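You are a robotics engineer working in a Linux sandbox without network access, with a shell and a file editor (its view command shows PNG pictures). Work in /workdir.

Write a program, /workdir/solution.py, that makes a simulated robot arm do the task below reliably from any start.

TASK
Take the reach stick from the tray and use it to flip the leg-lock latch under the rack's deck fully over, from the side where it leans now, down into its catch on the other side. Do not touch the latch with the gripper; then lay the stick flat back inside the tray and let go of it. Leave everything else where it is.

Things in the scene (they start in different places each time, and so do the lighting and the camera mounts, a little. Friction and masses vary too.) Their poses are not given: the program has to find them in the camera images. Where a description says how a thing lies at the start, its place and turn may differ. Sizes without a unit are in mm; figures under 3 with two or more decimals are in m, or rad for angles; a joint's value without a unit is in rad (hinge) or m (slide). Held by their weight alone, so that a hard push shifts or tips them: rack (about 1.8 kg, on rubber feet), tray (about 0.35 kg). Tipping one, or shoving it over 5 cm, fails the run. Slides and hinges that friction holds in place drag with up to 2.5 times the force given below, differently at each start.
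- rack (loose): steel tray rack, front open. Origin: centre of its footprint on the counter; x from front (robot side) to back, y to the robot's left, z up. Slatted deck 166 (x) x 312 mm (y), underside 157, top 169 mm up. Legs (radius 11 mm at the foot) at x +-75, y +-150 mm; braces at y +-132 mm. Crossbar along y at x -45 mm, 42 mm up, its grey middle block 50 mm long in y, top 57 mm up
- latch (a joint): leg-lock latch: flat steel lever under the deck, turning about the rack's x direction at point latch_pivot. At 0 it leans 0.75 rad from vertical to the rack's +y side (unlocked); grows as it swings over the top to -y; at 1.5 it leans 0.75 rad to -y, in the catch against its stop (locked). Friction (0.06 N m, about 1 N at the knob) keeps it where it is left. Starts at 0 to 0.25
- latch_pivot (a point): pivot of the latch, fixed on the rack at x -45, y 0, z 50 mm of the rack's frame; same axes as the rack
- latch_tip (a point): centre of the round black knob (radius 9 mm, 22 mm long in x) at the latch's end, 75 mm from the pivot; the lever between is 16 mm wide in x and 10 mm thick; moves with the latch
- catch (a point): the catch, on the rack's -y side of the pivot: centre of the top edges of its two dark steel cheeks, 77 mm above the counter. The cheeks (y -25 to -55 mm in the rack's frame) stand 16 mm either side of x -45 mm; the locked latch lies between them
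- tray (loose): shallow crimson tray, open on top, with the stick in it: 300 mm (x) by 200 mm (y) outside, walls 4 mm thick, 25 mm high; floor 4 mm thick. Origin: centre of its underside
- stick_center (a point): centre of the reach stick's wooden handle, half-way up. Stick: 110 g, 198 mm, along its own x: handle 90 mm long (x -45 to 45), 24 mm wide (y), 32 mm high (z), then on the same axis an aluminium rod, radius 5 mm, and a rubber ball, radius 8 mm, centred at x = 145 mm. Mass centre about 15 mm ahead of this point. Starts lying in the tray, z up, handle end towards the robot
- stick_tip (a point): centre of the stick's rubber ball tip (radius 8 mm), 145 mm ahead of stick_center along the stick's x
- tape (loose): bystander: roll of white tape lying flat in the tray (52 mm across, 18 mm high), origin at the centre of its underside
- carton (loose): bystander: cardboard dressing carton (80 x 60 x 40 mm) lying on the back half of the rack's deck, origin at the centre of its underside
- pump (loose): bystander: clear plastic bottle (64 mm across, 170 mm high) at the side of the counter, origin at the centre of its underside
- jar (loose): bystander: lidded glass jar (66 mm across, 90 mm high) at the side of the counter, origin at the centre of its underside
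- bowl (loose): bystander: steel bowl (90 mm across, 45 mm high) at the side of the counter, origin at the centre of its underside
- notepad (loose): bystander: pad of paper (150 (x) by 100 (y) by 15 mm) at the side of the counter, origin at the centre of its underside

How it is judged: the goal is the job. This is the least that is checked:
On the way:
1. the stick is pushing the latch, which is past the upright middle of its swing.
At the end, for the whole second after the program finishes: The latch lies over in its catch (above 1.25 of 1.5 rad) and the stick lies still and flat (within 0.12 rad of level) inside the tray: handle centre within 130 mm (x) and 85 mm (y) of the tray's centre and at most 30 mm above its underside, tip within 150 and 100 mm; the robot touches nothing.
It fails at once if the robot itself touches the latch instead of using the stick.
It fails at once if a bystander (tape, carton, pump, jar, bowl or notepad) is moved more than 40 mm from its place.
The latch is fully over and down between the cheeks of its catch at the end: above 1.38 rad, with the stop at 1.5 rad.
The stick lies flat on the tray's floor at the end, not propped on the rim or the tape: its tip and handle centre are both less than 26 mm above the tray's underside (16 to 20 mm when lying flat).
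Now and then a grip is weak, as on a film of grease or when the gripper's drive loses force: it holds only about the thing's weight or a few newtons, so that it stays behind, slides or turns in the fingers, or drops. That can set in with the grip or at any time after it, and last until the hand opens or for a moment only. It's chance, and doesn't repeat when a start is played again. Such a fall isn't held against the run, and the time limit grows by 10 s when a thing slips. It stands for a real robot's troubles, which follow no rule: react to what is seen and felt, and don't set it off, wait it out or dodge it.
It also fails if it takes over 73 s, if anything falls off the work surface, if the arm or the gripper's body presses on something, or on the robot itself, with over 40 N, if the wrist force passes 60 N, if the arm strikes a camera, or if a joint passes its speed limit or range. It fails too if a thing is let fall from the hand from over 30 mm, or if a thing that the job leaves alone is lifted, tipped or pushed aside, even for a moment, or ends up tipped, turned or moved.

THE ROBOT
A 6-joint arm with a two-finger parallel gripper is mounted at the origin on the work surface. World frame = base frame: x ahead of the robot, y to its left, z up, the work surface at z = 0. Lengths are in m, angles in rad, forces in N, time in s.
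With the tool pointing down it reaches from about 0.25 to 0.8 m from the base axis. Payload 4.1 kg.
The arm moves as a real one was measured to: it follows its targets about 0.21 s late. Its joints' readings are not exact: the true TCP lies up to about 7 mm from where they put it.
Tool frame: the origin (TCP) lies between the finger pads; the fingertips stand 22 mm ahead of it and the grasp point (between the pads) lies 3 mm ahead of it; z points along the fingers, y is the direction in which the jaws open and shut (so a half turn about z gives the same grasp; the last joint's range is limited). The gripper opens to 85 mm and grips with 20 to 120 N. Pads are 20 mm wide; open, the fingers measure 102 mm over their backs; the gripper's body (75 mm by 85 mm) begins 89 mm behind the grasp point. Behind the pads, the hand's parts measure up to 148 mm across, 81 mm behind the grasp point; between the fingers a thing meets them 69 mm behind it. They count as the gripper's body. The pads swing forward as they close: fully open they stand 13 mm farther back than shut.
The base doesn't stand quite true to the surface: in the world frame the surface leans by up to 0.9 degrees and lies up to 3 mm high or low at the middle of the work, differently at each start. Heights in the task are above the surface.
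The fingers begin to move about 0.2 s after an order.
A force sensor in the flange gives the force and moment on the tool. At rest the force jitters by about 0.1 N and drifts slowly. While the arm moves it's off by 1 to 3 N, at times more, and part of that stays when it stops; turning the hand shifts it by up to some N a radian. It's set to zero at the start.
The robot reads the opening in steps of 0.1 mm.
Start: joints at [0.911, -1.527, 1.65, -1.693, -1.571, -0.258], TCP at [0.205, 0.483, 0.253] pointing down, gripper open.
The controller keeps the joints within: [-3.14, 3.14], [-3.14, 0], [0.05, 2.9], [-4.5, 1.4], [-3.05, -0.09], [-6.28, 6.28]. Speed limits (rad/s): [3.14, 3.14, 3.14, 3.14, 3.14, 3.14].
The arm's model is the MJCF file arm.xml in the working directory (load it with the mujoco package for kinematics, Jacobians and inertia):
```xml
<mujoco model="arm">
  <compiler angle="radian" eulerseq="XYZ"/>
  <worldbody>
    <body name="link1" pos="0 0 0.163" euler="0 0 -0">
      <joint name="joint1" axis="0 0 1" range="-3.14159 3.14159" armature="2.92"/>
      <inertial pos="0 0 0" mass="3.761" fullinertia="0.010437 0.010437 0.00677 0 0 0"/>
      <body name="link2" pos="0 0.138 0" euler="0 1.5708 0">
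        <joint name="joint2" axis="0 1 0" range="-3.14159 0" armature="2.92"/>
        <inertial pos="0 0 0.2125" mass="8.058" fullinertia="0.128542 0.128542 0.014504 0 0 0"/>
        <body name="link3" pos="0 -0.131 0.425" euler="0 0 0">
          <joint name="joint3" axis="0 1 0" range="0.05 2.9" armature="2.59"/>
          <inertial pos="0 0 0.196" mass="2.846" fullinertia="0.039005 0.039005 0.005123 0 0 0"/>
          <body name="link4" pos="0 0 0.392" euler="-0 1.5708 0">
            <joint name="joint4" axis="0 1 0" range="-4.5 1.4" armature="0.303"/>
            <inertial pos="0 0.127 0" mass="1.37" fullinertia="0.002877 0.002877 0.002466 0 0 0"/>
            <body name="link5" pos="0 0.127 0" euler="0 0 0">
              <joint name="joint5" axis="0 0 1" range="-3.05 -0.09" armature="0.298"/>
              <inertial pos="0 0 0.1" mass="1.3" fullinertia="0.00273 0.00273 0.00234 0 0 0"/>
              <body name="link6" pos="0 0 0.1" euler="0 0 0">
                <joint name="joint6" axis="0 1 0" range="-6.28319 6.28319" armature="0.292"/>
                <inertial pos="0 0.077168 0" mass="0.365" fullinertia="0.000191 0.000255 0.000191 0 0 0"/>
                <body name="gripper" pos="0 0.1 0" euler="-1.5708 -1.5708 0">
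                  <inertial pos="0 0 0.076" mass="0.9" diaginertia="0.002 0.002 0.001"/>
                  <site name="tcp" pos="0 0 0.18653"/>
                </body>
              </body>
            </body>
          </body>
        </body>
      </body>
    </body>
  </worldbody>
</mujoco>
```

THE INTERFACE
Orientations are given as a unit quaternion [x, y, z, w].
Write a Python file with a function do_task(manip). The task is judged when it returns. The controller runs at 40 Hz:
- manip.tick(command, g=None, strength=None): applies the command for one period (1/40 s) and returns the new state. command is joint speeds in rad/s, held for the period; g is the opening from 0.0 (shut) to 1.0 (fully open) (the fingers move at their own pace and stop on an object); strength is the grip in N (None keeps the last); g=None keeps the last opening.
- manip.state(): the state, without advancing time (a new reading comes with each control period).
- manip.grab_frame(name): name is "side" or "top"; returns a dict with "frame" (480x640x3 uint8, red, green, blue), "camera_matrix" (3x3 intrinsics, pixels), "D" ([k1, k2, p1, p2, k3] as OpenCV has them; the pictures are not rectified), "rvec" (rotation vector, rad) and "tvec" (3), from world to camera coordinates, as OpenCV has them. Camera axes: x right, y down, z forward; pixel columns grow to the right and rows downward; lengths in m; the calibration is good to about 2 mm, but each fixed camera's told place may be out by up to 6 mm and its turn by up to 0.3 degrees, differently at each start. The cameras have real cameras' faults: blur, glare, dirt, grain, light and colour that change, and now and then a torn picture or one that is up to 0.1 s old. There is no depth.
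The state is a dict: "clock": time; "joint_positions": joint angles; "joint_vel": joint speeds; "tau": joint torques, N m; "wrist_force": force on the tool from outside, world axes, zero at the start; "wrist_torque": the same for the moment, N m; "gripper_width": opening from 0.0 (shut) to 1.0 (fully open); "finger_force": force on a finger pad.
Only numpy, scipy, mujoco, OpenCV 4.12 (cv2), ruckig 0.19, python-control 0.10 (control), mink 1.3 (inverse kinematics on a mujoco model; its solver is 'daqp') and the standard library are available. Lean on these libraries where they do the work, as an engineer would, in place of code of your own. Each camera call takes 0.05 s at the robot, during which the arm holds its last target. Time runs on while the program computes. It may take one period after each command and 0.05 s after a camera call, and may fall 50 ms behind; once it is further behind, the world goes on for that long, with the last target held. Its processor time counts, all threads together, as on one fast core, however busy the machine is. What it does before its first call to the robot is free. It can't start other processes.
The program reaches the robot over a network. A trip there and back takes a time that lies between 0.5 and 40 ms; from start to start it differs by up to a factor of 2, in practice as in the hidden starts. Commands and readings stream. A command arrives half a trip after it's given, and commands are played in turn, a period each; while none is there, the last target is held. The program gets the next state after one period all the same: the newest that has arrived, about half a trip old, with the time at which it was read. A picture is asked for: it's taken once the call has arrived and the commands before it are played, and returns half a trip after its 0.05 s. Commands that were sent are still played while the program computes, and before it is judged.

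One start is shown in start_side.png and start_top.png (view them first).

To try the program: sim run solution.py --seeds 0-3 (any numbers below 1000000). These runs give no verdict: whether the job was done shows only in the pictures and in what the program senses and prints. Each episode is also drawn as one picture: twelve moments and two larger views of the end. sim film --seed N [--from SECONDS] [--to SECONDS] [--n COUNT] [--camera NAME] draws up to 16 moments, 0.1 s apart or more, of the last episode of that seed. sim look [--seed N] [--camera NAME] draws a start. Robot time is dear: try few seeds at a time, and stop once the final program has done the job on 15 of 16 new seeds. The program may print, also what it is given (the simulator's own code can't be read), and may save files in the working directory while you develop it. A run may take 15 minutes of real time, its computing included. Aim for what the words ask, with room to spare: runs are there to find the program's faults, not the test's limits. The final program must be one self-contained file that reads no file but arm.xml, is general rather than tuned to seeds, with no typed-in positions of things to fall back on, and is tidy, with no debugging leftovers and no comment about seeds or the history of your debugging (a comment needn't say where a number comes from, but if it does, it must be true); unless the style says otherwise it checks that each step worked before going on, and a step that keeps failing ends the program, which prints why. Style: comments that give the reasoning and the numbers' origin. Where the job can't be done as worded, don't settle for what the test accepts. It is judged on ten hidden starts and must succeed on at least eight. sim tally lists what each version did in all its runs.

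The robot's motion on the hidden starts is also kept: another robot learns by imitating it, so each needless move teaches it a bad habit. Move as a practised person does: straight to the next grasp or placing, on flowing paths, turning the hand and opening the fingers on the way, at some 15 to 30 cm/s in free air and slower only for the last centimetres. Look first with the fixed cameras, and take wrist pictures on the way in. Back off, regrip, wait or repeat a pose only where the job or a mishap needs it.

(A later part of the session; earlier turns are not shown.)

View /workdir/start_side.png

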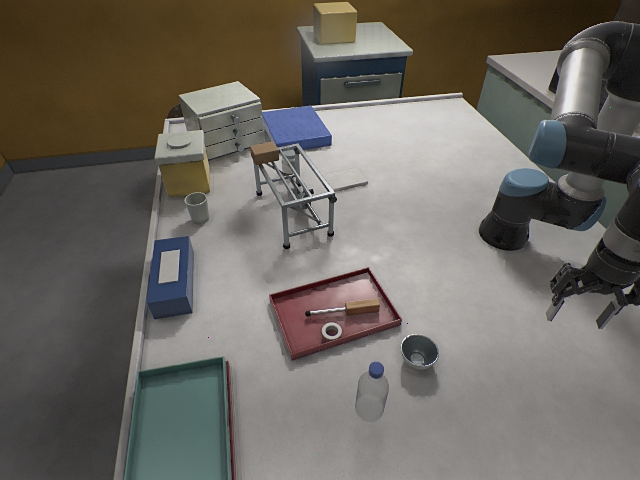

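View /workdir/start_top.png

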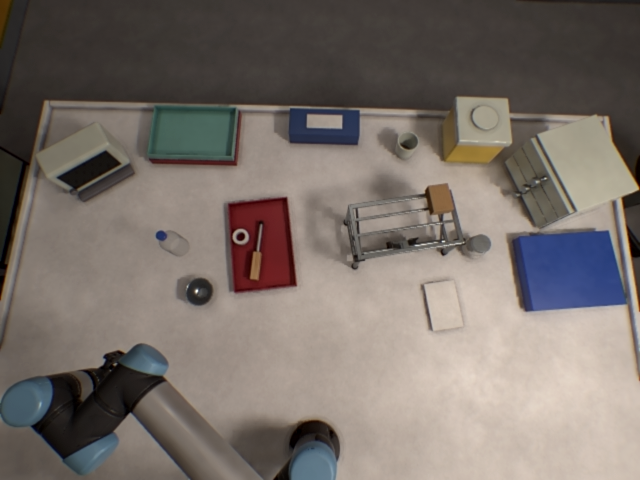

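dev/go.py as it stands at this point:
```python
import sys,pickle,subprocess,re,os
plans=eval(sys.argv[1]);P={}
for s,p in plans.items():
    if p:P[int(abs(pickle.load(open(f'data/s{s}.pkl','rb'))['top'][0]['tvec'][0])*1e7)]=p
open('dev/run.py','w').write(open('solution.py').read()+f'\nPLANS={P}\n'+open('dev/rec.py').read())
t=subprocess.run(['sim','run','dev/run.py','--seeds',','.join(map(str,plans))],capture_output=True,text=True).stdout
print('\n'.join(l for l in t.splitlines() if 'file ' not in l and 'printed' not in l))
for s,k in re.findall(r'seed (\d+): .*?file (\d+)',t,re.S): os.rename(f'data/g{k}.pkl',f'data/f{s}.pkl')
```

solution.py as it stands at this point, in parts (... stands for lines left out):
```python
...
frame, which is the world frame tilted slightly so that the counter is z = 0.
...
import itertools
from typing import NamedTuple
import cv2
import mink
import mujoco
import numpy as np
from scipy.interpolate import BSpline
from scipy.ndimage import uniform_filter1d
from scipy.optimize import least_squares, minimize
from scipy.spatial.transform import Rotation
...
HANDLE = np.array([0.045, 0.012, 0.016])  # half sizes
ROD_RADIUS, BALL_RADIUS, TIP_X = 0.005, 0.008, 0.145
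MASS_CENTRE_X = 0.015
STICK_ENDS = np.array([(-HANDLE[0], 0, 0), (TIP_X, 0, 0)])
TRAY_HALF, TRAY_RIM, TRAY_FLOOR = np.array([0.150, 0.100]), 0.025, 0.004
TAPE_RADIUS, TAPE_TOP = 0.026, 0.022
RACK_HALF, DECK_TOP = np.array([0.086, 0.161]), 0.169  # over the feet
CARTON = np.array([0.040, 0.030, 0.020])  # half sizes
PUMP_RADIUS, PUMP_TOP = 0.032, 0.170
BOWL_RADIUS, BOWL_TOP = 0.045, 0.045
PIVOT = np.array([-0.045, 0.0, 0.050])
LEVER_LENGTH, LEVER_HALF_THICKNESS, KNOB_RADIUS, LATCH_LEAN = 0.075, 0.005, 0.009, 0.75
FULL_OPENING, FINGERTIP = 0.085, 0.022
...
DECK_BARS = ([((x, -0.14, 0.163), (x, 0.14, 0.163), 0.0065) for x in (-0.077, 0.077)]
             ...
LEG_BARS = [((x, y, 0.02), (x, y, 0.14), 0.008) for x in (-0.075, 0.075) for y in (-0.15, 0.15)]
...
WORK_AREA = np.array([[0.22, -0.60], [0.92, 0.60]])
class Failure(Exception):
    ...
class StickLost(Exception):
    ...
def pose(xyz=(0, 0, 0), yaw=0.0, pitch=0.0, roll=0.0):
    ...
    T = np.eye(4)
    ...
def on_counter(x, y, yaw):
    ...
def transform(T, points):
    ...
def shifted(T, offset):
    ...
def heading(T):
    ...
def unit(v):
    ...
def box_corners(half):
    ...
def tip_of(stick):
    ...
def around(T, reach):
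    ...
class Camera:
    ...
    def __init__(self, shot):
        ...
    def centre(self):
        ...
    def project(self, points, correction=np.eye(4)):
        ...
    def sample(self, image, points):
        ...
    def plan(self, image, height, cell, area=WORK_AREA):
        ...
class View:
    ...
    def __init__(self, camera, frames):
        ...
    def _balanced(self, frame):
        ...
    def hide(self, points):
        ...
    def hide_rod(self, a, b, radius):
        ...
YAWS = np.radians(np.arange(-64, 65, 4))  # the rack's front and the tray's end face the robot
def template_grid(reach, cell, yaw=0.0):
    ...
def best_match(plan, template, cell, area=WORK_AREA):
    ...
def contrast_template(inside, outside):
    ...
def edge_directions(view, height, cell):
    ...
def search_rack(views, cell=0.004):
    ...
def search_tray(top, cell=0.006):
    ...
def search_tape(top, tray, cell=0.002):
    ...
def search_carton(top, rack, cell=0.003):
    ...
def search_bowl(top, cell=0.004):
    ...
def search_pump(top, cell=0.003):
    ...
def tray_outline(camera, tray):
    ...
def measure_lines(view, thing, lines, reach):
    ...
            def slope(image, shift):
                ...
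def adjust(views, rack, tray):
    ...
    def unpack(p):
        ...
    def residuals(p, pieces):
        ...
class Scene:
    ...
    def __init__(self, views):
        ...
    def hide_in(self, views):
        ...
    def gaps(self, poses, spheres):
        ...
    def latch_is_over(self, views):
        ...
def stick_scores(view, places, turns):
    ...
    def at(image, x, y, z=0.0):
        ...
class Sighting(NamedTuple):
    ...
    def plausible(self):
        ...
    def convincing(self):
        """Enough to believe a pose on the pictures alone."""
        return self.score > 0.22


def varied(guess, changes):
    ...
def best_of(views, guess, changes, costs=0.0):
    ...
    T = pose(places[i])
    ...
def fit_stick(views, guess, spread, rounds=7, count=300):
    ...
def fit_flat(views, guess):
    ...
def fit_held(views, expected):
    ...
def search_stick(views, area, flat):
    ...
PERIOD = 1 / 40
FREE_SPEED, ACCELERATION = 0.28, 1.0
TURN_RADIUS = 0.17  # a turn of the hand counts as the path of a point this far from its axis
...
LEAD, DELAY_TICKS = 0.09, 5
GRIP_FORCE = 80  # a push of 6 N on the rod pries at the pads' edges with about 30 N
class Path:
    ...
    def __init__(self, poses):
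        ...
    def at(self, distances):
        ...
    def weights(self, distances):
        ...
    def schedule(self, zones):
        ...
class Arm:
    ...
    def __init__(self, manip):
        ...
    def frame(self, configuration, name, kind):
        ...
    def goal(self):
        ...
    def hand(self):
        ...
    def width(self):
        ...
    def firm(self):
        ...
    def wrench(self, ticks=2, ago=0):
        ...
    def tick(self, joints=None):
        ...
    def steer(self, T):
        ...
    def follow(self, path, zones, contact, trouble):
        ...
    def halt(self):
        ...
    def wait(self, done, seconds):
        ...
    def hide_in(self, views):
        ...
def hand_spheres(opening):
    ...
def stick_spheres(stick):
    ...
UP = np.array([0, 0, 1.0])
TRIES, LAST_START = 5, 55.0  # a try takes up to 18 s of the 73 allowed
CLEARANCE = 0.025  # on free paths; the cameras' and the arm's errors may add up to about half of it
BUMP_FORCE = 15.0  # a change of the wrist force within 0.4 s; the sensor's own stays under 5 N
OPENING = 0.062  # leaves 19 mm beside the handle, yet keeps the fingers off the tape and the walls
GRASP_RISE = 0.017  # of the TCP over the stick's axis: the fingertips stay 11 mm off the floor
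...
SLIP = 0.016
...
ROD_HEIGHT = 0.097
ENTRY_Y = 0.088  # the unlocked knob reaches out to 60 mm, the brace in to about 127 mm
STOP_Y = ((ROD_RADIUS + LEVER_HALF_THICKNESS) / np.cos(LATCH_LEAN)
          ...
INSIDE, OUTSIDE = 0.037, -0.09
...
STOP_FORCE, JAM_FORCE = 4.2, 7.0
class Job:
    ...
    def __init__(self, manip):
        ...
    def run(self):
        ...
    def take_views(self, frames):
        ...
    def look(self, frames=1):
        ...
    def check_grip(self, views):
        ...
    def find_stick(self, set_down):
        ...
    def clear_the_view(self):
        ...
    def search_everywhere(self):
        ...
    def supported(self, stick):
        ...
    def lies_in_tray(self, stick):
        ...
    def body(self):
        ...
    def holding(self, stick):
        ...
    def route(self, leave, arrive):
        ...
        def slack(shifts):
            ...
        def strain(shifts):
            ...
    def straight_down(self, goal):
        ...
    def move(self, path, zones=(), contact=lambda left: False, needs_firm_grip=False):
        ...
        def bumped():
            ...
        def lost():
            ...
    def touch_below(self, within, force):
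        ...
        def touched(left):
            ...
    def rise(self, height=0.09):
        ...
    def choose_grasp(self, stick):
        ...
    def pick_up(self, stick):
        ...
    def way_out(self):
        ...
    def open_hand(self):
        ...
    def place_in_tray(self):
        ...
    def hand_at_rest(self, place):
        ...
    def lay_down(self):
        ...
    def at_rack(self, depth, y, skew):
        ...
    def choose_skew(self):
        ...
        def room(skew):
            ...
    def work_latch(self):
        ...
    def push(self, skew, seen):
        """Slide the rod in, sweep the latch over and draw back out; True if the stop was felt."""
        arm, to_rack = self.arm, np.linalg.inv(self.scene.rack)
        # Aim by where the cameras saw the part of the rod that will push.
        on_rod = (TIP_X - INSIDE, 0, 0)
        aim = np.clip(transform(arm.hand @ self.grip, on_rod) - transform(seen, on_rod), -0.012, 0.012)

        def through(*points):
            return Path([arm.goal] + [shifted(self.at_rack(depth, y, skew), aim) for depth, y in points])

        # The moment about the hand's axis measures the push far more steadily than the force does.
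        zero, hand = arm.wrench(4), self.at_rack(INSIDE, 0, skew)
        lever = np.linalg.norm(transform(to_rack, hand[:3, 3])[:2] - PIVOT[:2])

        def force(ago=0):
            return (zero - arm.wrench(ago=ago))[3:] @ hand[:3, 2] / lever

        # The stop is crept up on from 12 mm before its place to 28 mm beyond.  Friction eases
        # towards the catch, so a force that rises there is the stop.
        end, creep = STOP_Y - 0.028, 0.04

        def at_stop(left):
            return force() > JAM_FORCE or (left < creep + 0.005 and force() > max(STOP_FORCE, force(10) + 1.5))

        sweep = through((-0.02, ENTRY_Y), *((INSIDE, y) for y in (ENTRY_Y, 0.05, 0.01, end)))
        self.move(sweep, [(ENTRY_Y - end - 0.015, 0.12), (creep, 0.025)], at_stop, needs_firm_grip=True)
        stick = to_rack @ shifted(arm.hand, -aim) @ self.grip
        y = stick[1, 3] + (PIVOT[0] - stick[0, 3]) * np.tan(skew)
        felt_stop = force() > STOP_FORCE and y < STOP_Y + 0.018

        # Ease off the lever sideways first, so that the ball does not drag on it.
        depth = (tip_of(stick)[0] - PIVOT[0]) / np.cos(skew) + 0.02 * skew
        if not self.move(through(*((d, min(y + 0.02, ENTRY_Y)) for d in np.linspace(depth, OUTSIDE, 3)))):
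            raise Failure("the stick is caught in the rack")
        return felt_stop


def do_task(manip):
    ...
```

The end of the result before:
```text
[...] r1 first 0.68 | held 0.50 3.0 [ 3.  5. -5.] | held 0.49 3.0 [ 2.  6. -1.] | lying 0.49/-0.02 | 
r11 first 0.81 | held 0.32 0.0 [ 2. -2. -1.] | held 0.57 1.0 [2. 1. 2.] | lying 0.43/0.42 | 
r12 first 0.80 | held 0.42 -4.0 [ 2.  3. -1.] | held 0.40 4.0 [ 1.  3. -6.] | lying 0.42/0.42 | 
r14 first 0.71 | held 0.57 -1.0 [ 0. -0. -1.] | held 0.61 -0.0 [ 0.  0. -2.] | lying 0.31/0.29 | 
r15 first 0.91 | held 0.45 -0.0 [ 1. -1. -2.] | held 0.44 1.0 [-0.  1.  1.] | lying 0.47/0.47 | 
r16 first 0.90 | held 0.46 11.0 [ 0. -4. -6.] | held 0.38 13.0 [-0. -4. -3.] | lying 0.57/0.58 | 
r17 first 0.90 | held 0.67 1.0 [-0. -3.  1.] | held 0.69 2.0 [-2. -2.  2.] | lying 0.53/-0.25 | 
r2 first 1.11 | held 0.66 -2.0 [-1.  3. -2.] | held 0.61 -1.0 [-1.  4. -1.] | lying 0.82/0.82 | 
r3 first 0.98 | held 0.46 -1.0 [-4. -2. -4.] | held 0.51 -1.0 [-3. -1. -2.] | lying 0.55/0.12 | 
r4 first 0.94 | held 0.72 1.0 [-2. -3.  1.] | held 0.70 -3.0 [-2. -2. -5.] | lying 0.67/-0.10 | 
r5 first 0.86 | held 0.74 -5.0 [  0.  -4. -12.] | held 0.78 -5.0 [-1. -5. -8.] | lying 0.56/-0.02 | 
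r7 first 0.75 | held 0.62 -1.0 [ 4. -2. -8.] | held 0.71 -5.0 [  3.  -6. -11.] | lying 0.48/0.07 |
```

```bash
cd /workdir; python - <<'E'
s=open('solution.py').read()
def rep(a,b):
    global s
    assert s.count(a)==1,(s.count(a),a); s=s.replace(a,b)
rep("self.score > 0.22","self.score > 0.25")
rep('''        # Aim by where the cameras saw the part of the rod that will push.
''','''        # Aim by where the cameras saw the part of the rod that will push; only in part, since
        # their error is not much less than the arm's.
''')
rep("aim = np.clip(transform(arm.hand @ self.grip, on_rod) - transform(seen, on_rod), -0.012, 0.012)","aim = 0.7 * (transform(arm.hand @ self.grip, on_rod) - transform(seen, on_rod))")
open('solution.py','w').write(s)
E
python - <<'E'
import os;os.chdir('/workdir');exec(open('solution.py').read())
T=pose((.5,0,.1),.3,0,np.pi)
for d in(0,1e-4,.003):
    l=Path([T,shifted(T,(0,d,0))]);p=Path([T,*l.at(l.length*np.array([1/3,2/3])),shifted(T,(0,d,0))]);s=p.schedule([(.02,.03)]);print(len(s),s[-1]-p.length,p.weights(np.linspace(0,p.length,50)).shape)
E
python dev/go.py "{1:('lay_down',0.75,.3),0:('lay_down',0.55,.3),4:('push',0.2,.3),11:('push',1.0,.08)}"; cat solution.py
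```

```text
7 0.0 (50, 4)
7 0.0 (50, 4)
12 0.0 (50, 4)
seed 1: ran (16.47 s, 0.86 s of it while the program computed)
  peaks (forces smoothed over 0.04 s; joint_speed as a share of its limit): {'wrist_N': 8.38, 'joint_speed': 0.22}
    plan ('lay_down', 0.75, 0.3)
       fit_flat 0.68 [-1.  0.  0.] [-1. -3.  0.]
       search 0.68 [ 0.542 -0.058  0.02 ] [-0.39  0.    0.  ]
       fit_held 0.35 [ 3.  2. -1.] [3. 3. 0.]
       push True t=10.5
       fit_held 0.20 [ 4.  2. -4.] [ 3.  4. -7.]
       work_latch True t=10.5
    The fingers are empty; looking for the stick.
       search 1.06 [ 0.515 -0.131  0.018] [0.05 0.01 0.  ]
    Done: the latch is in its catch and the stick lies in the tray.
seed 0: ran (29.34 s, 1.3 s of it while the program computed)
  peaks (forces smoothed over 0.04 s; joint_speed as a share of its limit): {'wrist_N': 11.3, 'joint_speed': 0.37}
    plan ('lay_down', 0.55, 0.3)
       fit_flat 0.76 [ 0. -5.  0.] [0. 0. 0.]
       search 0.76 [0.559 0.279 0.02 ] [0.04 0.   0.  ]
       fit_held 0.55 [ 1. -4.  5.] [ 1. -5.  2.]
       push True t=9.2
       fit_held 0.60 [ 0. -1.  6.] [-0. -3.  3.]
       work_latch True t=9.2
    The fingers are empty; looking for the stick.
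       search 0.27 [0.532 0.135 0.051] [ 0.42 -0.44  0.07]
    The fingers have no firm hold of the handle; looking for the stick.
       search 0.57 [0.49  0.104 0.015] [-0.05  0.11 -0.  ]
       laid t=26.9
       fit_flat 0.63 [-0. -5.  0.] [-0. -4.  0.]
    Done: the latch is in its catch and the stick lies in the tray.
seed 4: ran (23.46 s, 0.96 s of it while the program computed)
  peaks (forces smoothed over 0.04 s; joint_speed as a share of its limit): {'wrist_N': 15.33, 'joint_speed': 0.32}
    plan ('push', 0.2, 0.3)
       fit_flat 0.94 [-1. -1.  0.] [-1.  3.  0.]
       search 0.94 [0.62  0.175 0.02 ] [-0.29  0.    0.  ]
       fit_held 0.73 [-1. -4.  2.] [-1. -4.  1.]
    The fingers are empty; looking for the stick.
       search 0.73 [ 0.496 -0.071  0.017] [-0.75  0.   -0.  ]
       fit_held 0.71 [-1. -3.  1.] [-1. -3. -0.]
       push True t=18.1
       fit_held 0.71 [-1. -3. -0.] [-1. -4. -2.]
       work_latch True t=18.1
       laid t=21.1
       fit_flat 0.63 [ 0. -5.  0.] [ 0. -4.  0.]
    Done: the latch is in its catch and the stick lies in the tray.
seed 11: ran (25.97 s, 1.37 s of it while the program computed)
  peaks (forces smoothed over 0.04 s; joint_speed as a share of its limit): {'wrist_N': 23.29, 'joint_speed': 0.51}
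    plan ('push', 1.0, 0.08)
       fit_flat 0.81 [ 2. -1.  0.] [ 2. -3.  0.]
       search 0.81 [0.545 0.079 0.02 ] [-0.12  0.    0.  ]
       fit_held 0.23 [ 2. -2. -0.] [ 2. -2. -2.]
    The fingers are empty; looking for the stick.
       search 0.20 [ 0.407 -0.247  0.029] [ 0.4  -0.21 -0.  ]
       search 0.27 [ 0.407 -0.247  0.031] [ 0.4  -0.19 -0.  ]
       fit_held 0.41 [ 1. -1. -2.] [ 1. -2. -3.]
       push True t=20.3
       fit_held 0.57 [ 0.  0. -2.] [ 0. -2. -1.]
       work_latch True t=20.3
       laid t=23.6
       fit_flat 0.48 [ 2. -6.  0.] [ 2. -7.  0.]
    Done: the latch is in its catch and the stick lies in the tray.
seed 0 drawn, picture: /workdir/pics/film_45_0.png
seed 1 drawn, picture: /workdir/pics/film_45_1.png
seed 4 drawn, picture: /workdir/pics/film_45_4.png
seed 11 drawn, picture: /workdir/pics/film_45_11.png
4 run
"""Flip the rack's leg-lock latch with the reach stick, then lay the stick back in its tray.

The two fixed cameras find rack, tray and stick by fitting their known shapes.  The hand takes
the stick from above at its mass centre, carries it level to the rack's open front, slides the
rod in beside the latch and sweeps sideways until the wrist feels the latch's stop.  The cameras
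check the stick in the hand before and after the push, the latch, and the stick in the tray.  A
stick that has slipped is laid down and taken afresh; one that has fallen is looked for.

Units are m, rad, N and s.  A pose is a 4x4 matrix.  Unless said otherwise it is in the counter's
frame, which is the world frame tilted slightly so that the counter is z = 0.
"""
import itertools
from typing import NamedTuple

import cv2
import mink
import mujoco
import numpy as np
from scipy.interpolate import BSpline
from scipy.ndimage import uniform_filter1d
from scipy.optimize import least_squares, minimize
from scipy.spatial.transform import Rotation

cv2.setNumThreads(1)  # all threads' time is charged, so more of them gain nothing

# Sizes from the task's description.
HANDLE = np.array([0.045, 0.012, 0.016])  # half sizes
ROD_RADIUS, BALL_RADIUS, TIP_X = 0.005, 0.008, 0.145
MASS_CENTRE_X = 0.015
STICK_ENDS = np.array([(-HANDLE[0], 0, 0), (TIP_X, 0, 0)])
TRAY_HALF, TRAY_RIM, TRAY_FLOOR = np.array([0.150, 0.100]), 0.025, 0.004
TAPE_RADIUS, TAPE_TOP = 0.026, 0.022
RACK_HALF, DECK_TOP = np.array([0.086, 0.161]), 0.169  # over the feet
CARTON = np.array([0.040, 0.030, 0.020])  # half sizes
PUMP_RADIUS, PUMP_TOP = 0.032, 0.170
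BOWL_RADIUS, BOWL_TOP = 0.045, 0.045
PIVOT = np.array([-0.045, 0.0, 0.050])
LEVER_LENGTH, LEVER_HALF_THICKNESS, KNOB_RADIUS, LATCH_LEAN = 0.075, 0.005, 0.009, 0.75
FULL_OPENING, FINGERTIP = 0.085, 0.022

# The rack's bars as (end, end, half width).  Legs and deck outline are from the description;
# the slats, the low side bars and all widths were measured in the cameras' pictures.
DECK_BARS = ([((x, -0.14, 0.163), (x, 0.14, 0.163), 0.0065) for x in (-0.077, 0.077)]
             + [((x, -0.14, 0.165), (x, 0.14, 0.165), 0.004) for x in (-0.0125, 0.034)]
             + [((-0.07, y, 0.163), (0.07, y, 0.163), 0.0065) for y in (-0.15, 0.15)])
LEG_BARS = [((x, y, 0.02), (x, y, 0.14), 0.008) for x in (-0.075, 0.075) for y in (-0.15, 0.15)]

# The part of the counter that is searched, as (low corner, high corner): all that the arm reaches
# in front of it, and half a rack more.
WORK_AREA = np.array([[0.22, -0.60], [0.92, 0.60]])


class Failure(Exception):
    """A step that cannot be done, with the reason."""


class StickLost(Exception):
    """The stick is not in the hand when it should be."""


# ------------------------------------------------------------------------------------ geometry

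def pose(xyz=(0, 0, 0), yaw=0.0, pitch=0.0, roll=0.0):
    """A pose from a place and turns about z, y and x.  Positive pitch lowers the x axis."""
    T = np.eye(4)
    T[:3, :3] = Rotation.from_euler("ZYX", [yaw, pitch, roll]).as_matrix()
    T[:3, 3] = xyz
    return T


def on_counter(x, y, yaw):
    return pose((x, y, 0), yaw)


def transform(T, points):
    return np.asarray(points) @ T[:3, :3].T + T[:3, 3]


def shifted(T, offset):
    return pose(offset) @ T


def heading(T):
    return np.arctan2(T[1, 0], T[0, 0])


def unit(v):
    return v / np.linalg.norm(v, axis=-1, keepdims=True)


def box_corners(half):
    return np.array(list(itertools.product((-1, 1), repeat=3))) * half


def tip_of(stick):
    return transform(stick, (TIP_X, 0, 0))


def around(T, reach):
    """The square area of the counter around a pose, in the form of WORK_AREA."""
    return T[:2, 3] + np.array([[-reach], [reach]])


# ------------------------------------------------------------------------------------ pictures

class Camera:
    """A fixed camera as a pinhole; its pictures are undistorted to match."""

    def __init__(self, shot):
        self.K = np.asarray(shot["camera_matrix"], float)
        self.from_world = pose(np.ravel(shot["tvec"]))
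        self.from_world[:3, :3] = Rotation.from_rotvec(np.ravel(shot["rvec"])).as_matrix()
        self.size = shot["frame"].shape[1::-1]
        self.maps = cv2.initUndistortRectifyMap(
            self.K, np.asarray(shot["D"], float), None, self.K, self.size, cv2.CV_16SC2)

    @property
    def centre(self):
        return np.linalg.inv(self.from_world)[:3, 3]

    def project(self, points, correction=np.eye(4)):
        p = transform(correction @ self.from_world, points) @ self.K.T
        return p[..., :2] / p[..., 2:]

    def sample(self, image, points):
        """The image's values where the points, of shape (rows, columns, 3), appear."""
        uv = self.project(points).astype(np.float32)
        return cv2.remap(image, uv, None, cv2.INTER_LINEAR, borderMode=cv2.BORDER_REPLICATE)

    def plan(self, image, height, cell, area=WORK_AREA):
        """The image redrawn as a map of a level plane: columns along x, rows along y."""
        plane = np.array([[cell, 0, area[0, 0]], [0, cell, area[0, 1]], [0, 0, height], [0, 0, 1]])
        size = tuple(np.round((area[1] - area[0]) / cell).astype(int))
        return cv2.warpPerspective(image, self.K @ self.from_world[:3] @ plane, size,
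                                   flags=cv2.INTER_LINEAR | cv2.WARP_INVERSE_MAP,
                                   borderMode=cv2.BORDER_REPLICATE)


class View:
    """What one camera sees, in colours relative to the bare counter's (1, 1, 1)."""

    def __init__(self, camera, frames):
        self.camera = camera
        images = [self._balanced(frame) for frame in frames]
        if len(images) == 3:  # the median of three drops a torn picture and much of the grain
            a, b, c = images
            images = [np.maximum(np.minimum(a, b), np.minimum(np.maximum(a, b), c))]
        self.rgb = cv2.GaussianBlur(images[-1], (0, 0), 0.6)
        red, green, blue = cv2.split(self.rgb)
        # Differences of channels, unlike their ratios, are not changed by a veil of glare.
        self.grey, self.red, self.wood = (red + green + blue) / 3, red - green, green - blue
        # Wood is about 0.2 greener than blue, 0.12 in the shade; the counter and the tray are not.
        self.wooden = np.clip((self.wood - 0.06) / 0.05, -1, 1)
        self.visible = np.ones_like(self.grey)

    def _balanced(self, frame):
        """Divide by the colour of the counter nearby: the light differs across the picture."""
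        image = cv2.remap(frame, *self.camera.maps, cv2.INTER_LINEAR,
                          borderMode=cv2.BORDER_REPLICATE)
        white = np.median(self.camera.plan(image, 0, 0.02).reshape(-1, 3), axis=0)
        small = cv2.resize(image, None, fx=1 / 8, fy=1 / 8, interpolation=cv2.INTER_AREA)
        small = small.astype(np.float32)
        relative = small / white
        bare = (np.ptp(relative, axis=2) < 0.15) & (relative.mean(axis=2) > 0.6)
        weight = np.repeat(bare[..., None], 3, axis=2).astype(np.float32)
        local = ((cv2.GaussianBlur(small * weight, (0, 0), 4) + 0.02 * white)
                 / (cv2.GaussianBlur(weight, (0, 0), 4) + 0.02))
        return image * cv2.resize(1 / local.astype(np.float32), self.camera.size)

    def hide(self, points):
        """Mark the outline of these points as showing something that is in the way."""
        outline = cv2.convexHull(np.round(self.camera.project(points)).astype(np.int32))
        cv2.fillConvexPoly(self.visible, outline, 0)

    def hide_rod(self, a, b, radius):
        """The same for a rod with round ends."""
        angles = np.linspace(0, 2 * np.pi, 12, endpoint=False)[:, None]
        right, down = self.camera.from_world[:2, :3]
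        ring = radius * (np.cos(angles) * right + np.sin(angles) * down)
        self.hide(np.vstack([a + ring, b + ring]))


# ---------------------------------------------------------------------- the things that stay put

YAWS = np.radians(np.arange(-64, 65, 4))  # the rack's front and the tray's end face the robot


def template_grid(reach, cell, yaw=0.0):
    """The coordinates of a square template's cells in the frame of a thing turned by yaw."""
    n = round(reach / cell)
    y, x = np.mgrid[-n:n + 1, -n:n + 1] * cell
    return x * np.cos(yaw) + y * np.sin(yaw), y * np.cos(yaw) - x * np.sin(yaw)


def best_match(plan, template, cell, area=WORK_AREA):
    """Where a template correlates best with a map: (score, x, y)."""
    response = cv2.filter2D(plan, -1, template.astype(np.float32), borderType=cv2.BORDER_REPLICATE)
    _, score, _, index = cv2.minMaxLoc(response)
    return score, *(area[0] + np.array(index) * cell)


def contrast_template(inside, outside):
    return inside / inside.sum() - outside / outside.sum()


def edge_directions(view, height, cell):
    """A map of edges as complex numbers of length up to 1; those under 3 % a cell fade out.

    The angle is twice the gradient's, so dark and bright edges count alike: steel may look either.
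    """
    plan = np.log(view.camera.plan(view.grey, height, cell) + 0.05)
    gradient = (cv2.Sobel(plan, -1, 1, 0) + 1j * cv2.Sobel(plan, -1, 0, 1)) / 8
    return gradient ** 2 / (np.abs(gradient) ** 2 + 0.03 ** 2)


def search_rack(views, cell=0.004):
    """Match the directions of the deck's bars in both views: (score, x, y, yaw)."""
    directions = np.mean([edge_directions(view, 0.165, cell) for view in views], axis=0)
    matches = []
    for yaw in YAWS:
        x, y = template_grid(0.18, cell, yaw)
        template = np.zeros_like(x)
        for a, b, _ in DECK_BARS:
            on_bar = (x > a[0] - 0.007) & (x < b[0] + 0.007) & (y > a[1] - 0.007) & (y < b[1] + 0.007)
            template[on_bar] = 1 if a[0] == b[0] else -1
        along_y = np.float32((directions * np.exp(-2j * yaw)).real)
        matches.append((*best_match(along_y, template / np.abs(template).sum(), cell), yaw))
    return max(matches)


def search_tray(top, cell=0.006):
    """Match a red rectangle that has no red around it: (score, x, y, yaw)."""
    plan = np.clip(top.camera.plan(top.red, TRAY_RIM / 2, cell) / 0.2, 0, 1)
    matches = []
    for yaw in YAWS:
        x, y = template_grid(0.21, cell, yaw)
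        beyond = np.maximum(np.abs(x) - TRAY_HALF[0], np.abs(y) - TRAY_HALF[1])
        band = np.abs(beyond) < 0.025
        template = contrast_template(band & (beyond < 0), band & (beyond > 0))
        matches.append((*best_match(plan, template, cell), yaw))
    return max(matches)


def search_tape(top, tray, cell=0.002):
    """Match a white ring, in the blue channel where the tray is dark."""
    area = around(tray, 0.15)
    distance = np.hypot(*template_grid(TAPE_RADIUS + 0.008, cell))
    ring = (distance > TAPE_RADIUS - 0.011) & (distance < TAPE_RADIUS)
    template = contrast_template(ring, ~ring & (distance < TAPE_RADIUS + 0.008))
    _, x, y = best_match(top.camera.plan(top.rgb[..., 2], TAPE_TOP, cell, area), template, cell, area)
    return on_counter(x, y, heading(tray))


def search_carton(top, rack, cell=0.003):
    """Match a brown rectangle on the deck."""
    area, height = around(rack, 0.18), DECK_TOP + CARTON[2]
    x, y = template_grid(0.07, cell, heading(rack))
    beyond = np.maximum(np.abs(x) - CARTON[0], np.abs(y) - CARTON[1])
    template = contrast_template(beyond < 0, (beyond > 0) & (beyond < 0.015))
    _, x, y = best_match(top.camera.plan(np.maximum(top.wood, 0), height, cell, area), template, cell, area)
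    return pose((x, y, height), heading(rack))


def search_bowl(top, cell=0.004):
    """Match the bowl's round rim; None if there is no such circle."""
    x, y = template_grid(BOWL_RADIUS + 0.01, cell)
< truncated lines 334-968 >
...t."""
        ends = transform(stick, STICK_ENDS)
        in_tray = (np.abs(transform(np.linalg.inv(self.scene.tray), ends)[:, :2]) < TRAY_HALF).all(axis=1)
        ends[:, 2] = np.maximum(ends[:, 2], HANDLE[2] + TRAY_FLOOR * in_tray)
        axis = unit(ends[1] - ends[0])
        return pose(ends[0] + HANDLE[0] * axis, heading(stick), -np.arcsin(axis[2]))

    def lies_in_tray(self, stick):
        """Low, well inside the walls and off the tape: nothing is left to prop it up."""
        ends = transform(np.linalg.inv(self.scene.tray) @ stick, STICK_ENDS)
        line = transform(stick, np.linspace(*STICK_ENDS, 20))
        off_tape = np.linalg.norm(line[:, :2] - self.scene.tape[:2, 3], axis=1).min() > TAPE_RADIUS + ROD_RADIUS
        return off_tape and (np.abs(ends[:, :2]) < TRAY_HALF - 0.012).all() and (ends[:, 2] < 0.032).all()

    # Moving

    def body(self):
        """The hand and what it holds, as spheres in the tool frame."""
        if self.grip is None:
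            return hand_spheres(self.arm.opening)
        return np.vstack([hand_spheres(self.arm.width), stick_spheres(self.grip)])

    def holding(self, stick):
        """The hand's pose that puts the held stick at a pose."""
        return stick @ np.linalg.inv(self.grip)

    def route(self, leave, arrive):
        """Join two runs of control poses by two more, placed for the tautest path that keeps clear."""
        body, line = self.body(), Path([leave[-1], arrive[0]])
        between = line.at(line.length * np.array([1 / 3, 2 / 3]))
        straight = Path([*leave, *between, *arrive])
        distances = np.linspace(0, straight.length, 50)
        poses, weights = straight.at(distances), straight.weights(distances)[:, len(leave):len(leave) + 2]
        # A path that begins or ends close to a thing need only come no closer than that.
        wanted = np.minimum(CLEARANCE, self.scene.gaps(poses[[0, -1]], body).min(axis=1) - 0.004)

        def slack(shifts):
            moved = poses.copy()
            moved[:, :3, 3] += weights @ shifts.reshape(2, 3)
            return (self.scene.gaps(moved, body) - wanted[:, None]).min(axis=0)

        def strain(shifts):
            a, b = shifts.reshape(2, 3) * (1, 1, 2)  # going over things costs more than going round
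            return a @ a + (a - b) @ (a - b) + b @ b

        if slack(np.zeros(6)).min() >= 0:
            return straight
        for detour in (-0.25 * self.scene.rack[:3, 0], 0.25 * UP):
            shifts = minimize(strain, np.tile(detour, 2), method="SLSQP",
                              constraints={"type": "ineq", "fun": slack},
                              bounds=[(-0.4, 0.4), (-0.4, 0.4), (0, 0.4)] * 2,
                              options={"maxiter": 15, "ftol": 1e-4}).x
            if slack(shifts).min() > -0.008:
                return Path([*leave, *map(shifted, between, shifts.reshape(2, 3)), *arrive])
        raise Failure("there is no clear path")

    def straight_down(self, goal):
        """A direct path to a pose that the hand is already over, or None if it is not."""
        here, back = self.arm.goal, -goal[:3, 2]
        offset = here[:3, 3] - goal[:3, 3]
        height = offset @ back
        aside = np.linalg.norm(offset - height * back) + 0.1 * np.linalg.norm(here[:3, 0] - goal[:3, 0])
        if height < 0 or aside > 0.008 + 0.25 * height:
            return None
        return Path([here, shifted(goal, 0.6 * height * back), shifted(goal, 0.3 * height * back), goal])

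    def move(self, path, zones=(), contact=lambda left: False, needs_firm_grip=False):
        """Follow a path; False if a contact, a bump or a weak grip cut it short."""
        arm, start = self.arm, len(self.arm.wrenches)

        def bumped():
            ago = min(len(arm.wrenches) - start - 14, 14)  # first any contact at the start must end
            return ago > 0 and np.linalg.norm((arm.wrench() - arm.wrench(ago=ago))[:3]) > BUMP_FORCE

        def lost():
            return self.grip is not None and arm.width < 0.003

        arrived = arm.follow(path, zones, lambda left: contact(left) or bumped(),
                             lambda: lost() or (needs_firm_grip and not arm.firm))
        if self.grip is not None and self.last_rest is not None:
            if np.linalg.norm(arm.hand[:2, 3] - self.last_rest[:2, 3]) > 0.06:
                self.last_rest = None
        if lost():
            raise StickLost("The fingers are empty")
        return arrived

    def touch_below(self, within, force):
        """A test for an upward force, against the sensor's reading a distance before a path's end."""
        zero = self.arm.wrench(4)

        def touched(left):
            nonlocal zero
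            if left > within:
                zero = self.arm.wrench(4)
            return (self.arm.wrench() - zero)[2] > force
        return touched

    def rise(self, height=0.09):
        here = self.arm.goal
        self.move(Path([here, shifted(here, -height * here[:3, 2])]))

    # Taking and leaving the stick

    def choose_grasp(self, stick):
        """The hand's pose and opening for a stick.

        The first choice is square to it at its mass centre, where its weight cannot turn it.
        The others are for a stick that has fallen close to something.
        """
        turn = 0 if stick[:3, 0] @ self.arm.goal[:3, 0] > 0 else np.pi
        choices = []
        for rise, opening, tilt, x in itertools.product(
                (GRASP_RISE, GRASP_RISE + 0.007), (OPENING, 0.046), (0, -0.4),
                (MASS_CENTRE_X, 0, 0.03, -0.015, -0.03)):
            grasp = stick @ pose((x, 0, rise), 0, tilt) @ pose(yaw=turn, roll=np.pi)
            gap = self.scene.gaps([grasp], hand_spheres(opening)).min()
            if gap > 0.006:
                return grasp, opening
            choices.append((gap, grasp, opening))
        gap, grasp, opening = max(choices, key=lambda choice: choice[0])
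        if gap < -0.006:
            raise Failure("the stick lies where the fingers cannot get at it")
        return grasp, opening

    def pick_up(self, stick):
        arm, self.last_rest = self.arm, stick
        grasp, arm.opening = self.choose_grasp(stick)
        back = -grasp[:3, 2]
        path = (self.straight_down(grasp)
                or self.route([arm.goal], [shifted(grasp, h * back) for h in (0.15, 0.06, 0)]))
        # A stick that has fallen is less surely placed, so a finger may land on something.
        zones = [(0.02, 0.05)] if self.lies_in_tray(stick) and arm.opening == OPENING else [(0.035, 0.025)]
        if not self.move(path, zones, self.touch_below(0.05, 6.0)):
            if np.linalg.norm(arm.hand[:3, 3] - grasp[:3, 3]) > 0.008:
                self.rise()
                raise StickLost("The fingers met something on their way down")
            self.rise(0.006)  # so near the end it was the floor, which the closing pads must clear

        # The pads give by about 4 mm, so the handle reads 20 mm wide, or 28 mm on its side.
        arm.opening = 0.0
        if not arm.wait(lambda: arm.firm, 0.9) or not 0.014 < arm.width < 0.036:
            self.open_hand()
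            self.rise()
            raise StickLost("The fingers have no firm hold of the handle")
        self.grip = np.linalg.inv(arm.goal) @ stick

    def way_out(self):
        """Control poses that lift the stick to the rod's height, backing out first if under the rack."""
        here, spheres = self.arm.goal, stick_spheres(self.grip)
        stick = here @ self.grip
        if self.scene.gaps([here], spheres)[0, 0] > 0:
            rises = [z - stick[2, 3] for z in (0.05, ROD_HEIGHT) if z > stick[2, 3] + 0.01]
            return [here] + [shifted(here, rise * UP) for rise in rises]
        # A rod that leans on the crossbar (42 mm up) has room to rise; one that lies under it has not.
        tip_height = tip_of(stick)[2]
        lift = np.clip(0.135 - tip_height, 0.012, 0.055) if tip_height > 0.04 else 0.012
        back = -unit(stick[:3, 0] * (1, 1, 0))
        outs = [shifted(here, lift * UP + distance * back) for distance in np.arange(0.02, 0.2, 0.01)]
        clear = self.scene.gaps(outs, spheres)[0] > CLEARANCE
        out = outs[clear.argmax() if clear.any() else -1]
        rise = max(ROD_HEIGHT - stick[2, 3] - lift, 0)
        return [here, shifted(here, lift * UP + 0.005 * back), out, shifted(out, rise * UP + 0.01 * back)]

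    def open_hand(self):
        self.grip, self.arm.opening = None, max(self.arm.opening, OPENING)
        if not self.arm.wait(lambda: self.arm.width > 2 * HANDLE[2] + 0.008, 1.5):
            raise Failure("the fingers do not open")

    def place_in_tray(self):
        """Where to lay the stick: lengthwise, midway between the tape and the opposite wall."""
        tray = self.scene.tray
        tape_y = transform(np.linalg.inv(tray), self.scene.tape[:3, 3])[1]
        y = (tape_y - np.copysign(TAPE_RADIUS + TRAY_HALF[1], tape_y)) / 2
        return tray @ pose(((HANDLE[0] - TIP_X - BALL_RADIUS) / 2, y, TRAY_FLOOR + HANDLE[2]))

    def hand_at_rest(self, place):
        """The hand's pose for that.  It leans 0.8 rad at most, or its body would reach the rim."""
        rest = self.holding(place)
        excess = np.arccos(np.clip(-rest[2, 2], -1, 1)) - 0.8
        if excess > 0:
            rest[:3, :3] = Rotation.from_rotvec(excess * unit(np.cross(UP, rest[:3, 2]))).as_matrix() @ rest[:3, :3]
            spheres = stick_spheres(rest @ self.grip)
            rest[2, 3] += TRAY_FLOOR - (spheres[:, 2] - spheres[:, 3]).min()
        return rest

    def lay_down(self):
        below = -0.006 * UP  # the path ends this far under the expected floor, which the wrist feels
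        for _ in range(3):
            # A stick that has hardly left its place in the tray goes straight back there.
            place, path = self.last_rest, None
            if place is not None and self.lies_in_tray(place):
                path = self.straight_down(shifted(self.hand_at_rest(place), below))
            if path is None:
                place = self.place_in_tray()
                path = self.route(self.way_out(), [shifted(self.hand_at_rest(place), offset)
                                                   for offset in (0.085 * UP, 0.035 * UP, below)])
            # Slow enough for a stick that has slid 15 mm unseen, and slower where the floor is due.
            self.move(path, [(0.024, 0.03), (0.009, 0.015)], self.touch_below(0.026, 3.0))
            if np.linalg.norm(self.arm.hand[:3, 3] - self.hand_at_rest(place)[:3, 3]) < 0.022:
                self.last_rest = place
                self.open_hand()
                return
            print("The stick met something on its way to the tray.")
            self.rise(0.04)
            self.check_grip(self.look())
        raise Failure("the stick cannot be brought down onto the tray's floor")

    # The latch

    def at_rack(self, depth, y, skew):
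        """The hand's pose with the stick's line crossing the latch's plane at y, its ball depth beyond."""
        depth -= 0.02 * skew  # aslant, the rod meets the lever's front edge and a finger nears the deck
        crossing = self.scene.rack @ pose((PIVOT[0], y, ROD_HEIGHT), skew)
        return self.holding(crossing @ pose((depth - TIP_X, 0, 0)))

    def choose_skew(self):
        """Go in square to the rack, or aslant if the pump stands in the way."""
        def room(skew):
            poses = [self.at_rack(depth, ENTRY_Y, skew) for depth in (OUTSIDE, 0, INSIDE)]
            return min(self.scene.gaps(poses, self.body())[1:].min(), CLEARANCE)

        skew = max((0.0, 0.15, 0.3, 0.5), key=room)
        if room(skew) < 0:
            raise Failure("the way into the rack is blocked")
        return skew

    def work_latch(self):
        """Carry the stick to the rack and push the latch over; False if that needs a fresh grip."""
        skew = self.choose_skew()
        for _ in range(2):
            path = self.route(self.way_out(), [self.at_rack(OUTSIDE, ENTRY_Y, skew)])
            arrived = self.move(path, needs_firm_grip=True)
            seen = self.check_grip(self.look())
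            if seen is None or not self.arm.firm:
                break
            if not arrived:
                continue
            felt_stop = self.push(skew, seen)
            views = self.look()
            slipped = self.check_grip(views) is None
            if felt_stop and (self.scene.latch_is_over(views) or self.scene.latch_is_over(self.look(3))):
                return True
            print("The latch was not both felt at its stop and seen in its catch.")
            if slipped or not self.arm.firm:
                break
        print("Laying the stick down to take it afresh.")
        return False

    def push(self, skew, seen):
        """Slide the rod in, sweep the latch over and draw back out; True if the stop was felt."""
        arm, to_rack = self.arm, np.linalg.inv(self.scene.rack)
        # Aim by where the cameras saw the part of the rod that will push; only in part, since
        # their error is not much less than the arm's.
        on_rod = (TIP_X - INSIDE, 0, 0)
        aim = 0.7 * (transform(arm.hand @ self.grip, on_rod) - transform(seen, on_rod))

        def through(*points):
            return Path([arm.goal] + [shifted(self.at_rack(depth, y, skew), aim) for depth, y in points])

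        # The moment about the hand's axis measures the push far more steadily than the force does.
        zero, hand = arm.wrench(4), self.at_rack(INSIDE, 0, skew)
        lever = np.linalg.norm(transform(to_rack, hand[:3, 3])[:2] - PIVOT[:2])

        def force(ago=0):
            return (zero - arm.wrench(ago=ago))[3:] @ hand[:3, 2] / lever

        # The stop is crept up on from 12 mm before its place to 28 mm beyond.  Friction eases
        # towards the catch, so a force that rises there is the stop.
        end, creep = STOP_Y - 0.028, 0.04

        def at_stop(left):
            return force() > JAM_FORCE or (left < creep + 0.005 and force() > max(STOP_FORCE, force(10) + 1.5))

        sweep = through((-0.02, ENTRY_Y), *((INSIDE, y) for y in (ENTRY_Y, 0.05, 0.01, end)))
        self.move(sweep, [(ENTRY_Y - end - 0.015, 0.12), (creep, 0.025)], at_stop, needs_firm_grip=True)
        stick = to_rack @ shifted(arm.hand, -aim) @ self.grip
        y = stick[1, 3] + (PIVOT[0] - stick[0, 3]) * np.tan(skew)
        felt_stop = force() > STOP_FORCE and y < STOP_Y + 0.018

        # Ease off the lever sideways first, so that the ball does not drag on it.
        depth = (tip_of(stick)[0] - PIVOT[0]) / np.cos(skew) + 0.02 * skew
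        if not self.move(through(*((d, min(y + 0.02, ENTRY_Y)) for d in np.linspace(depth, OUTSIDE, 3)))):
            raise Failure("the stick is caught in the rack")
        return felt_stop


def do_task(manip):
    try:
        Job(manip).run()
        print("Done: the latch is in its catch and the stick lies in the tray.")
    except Failure as reason:
        print(f"Giving up: {reason}.")
```

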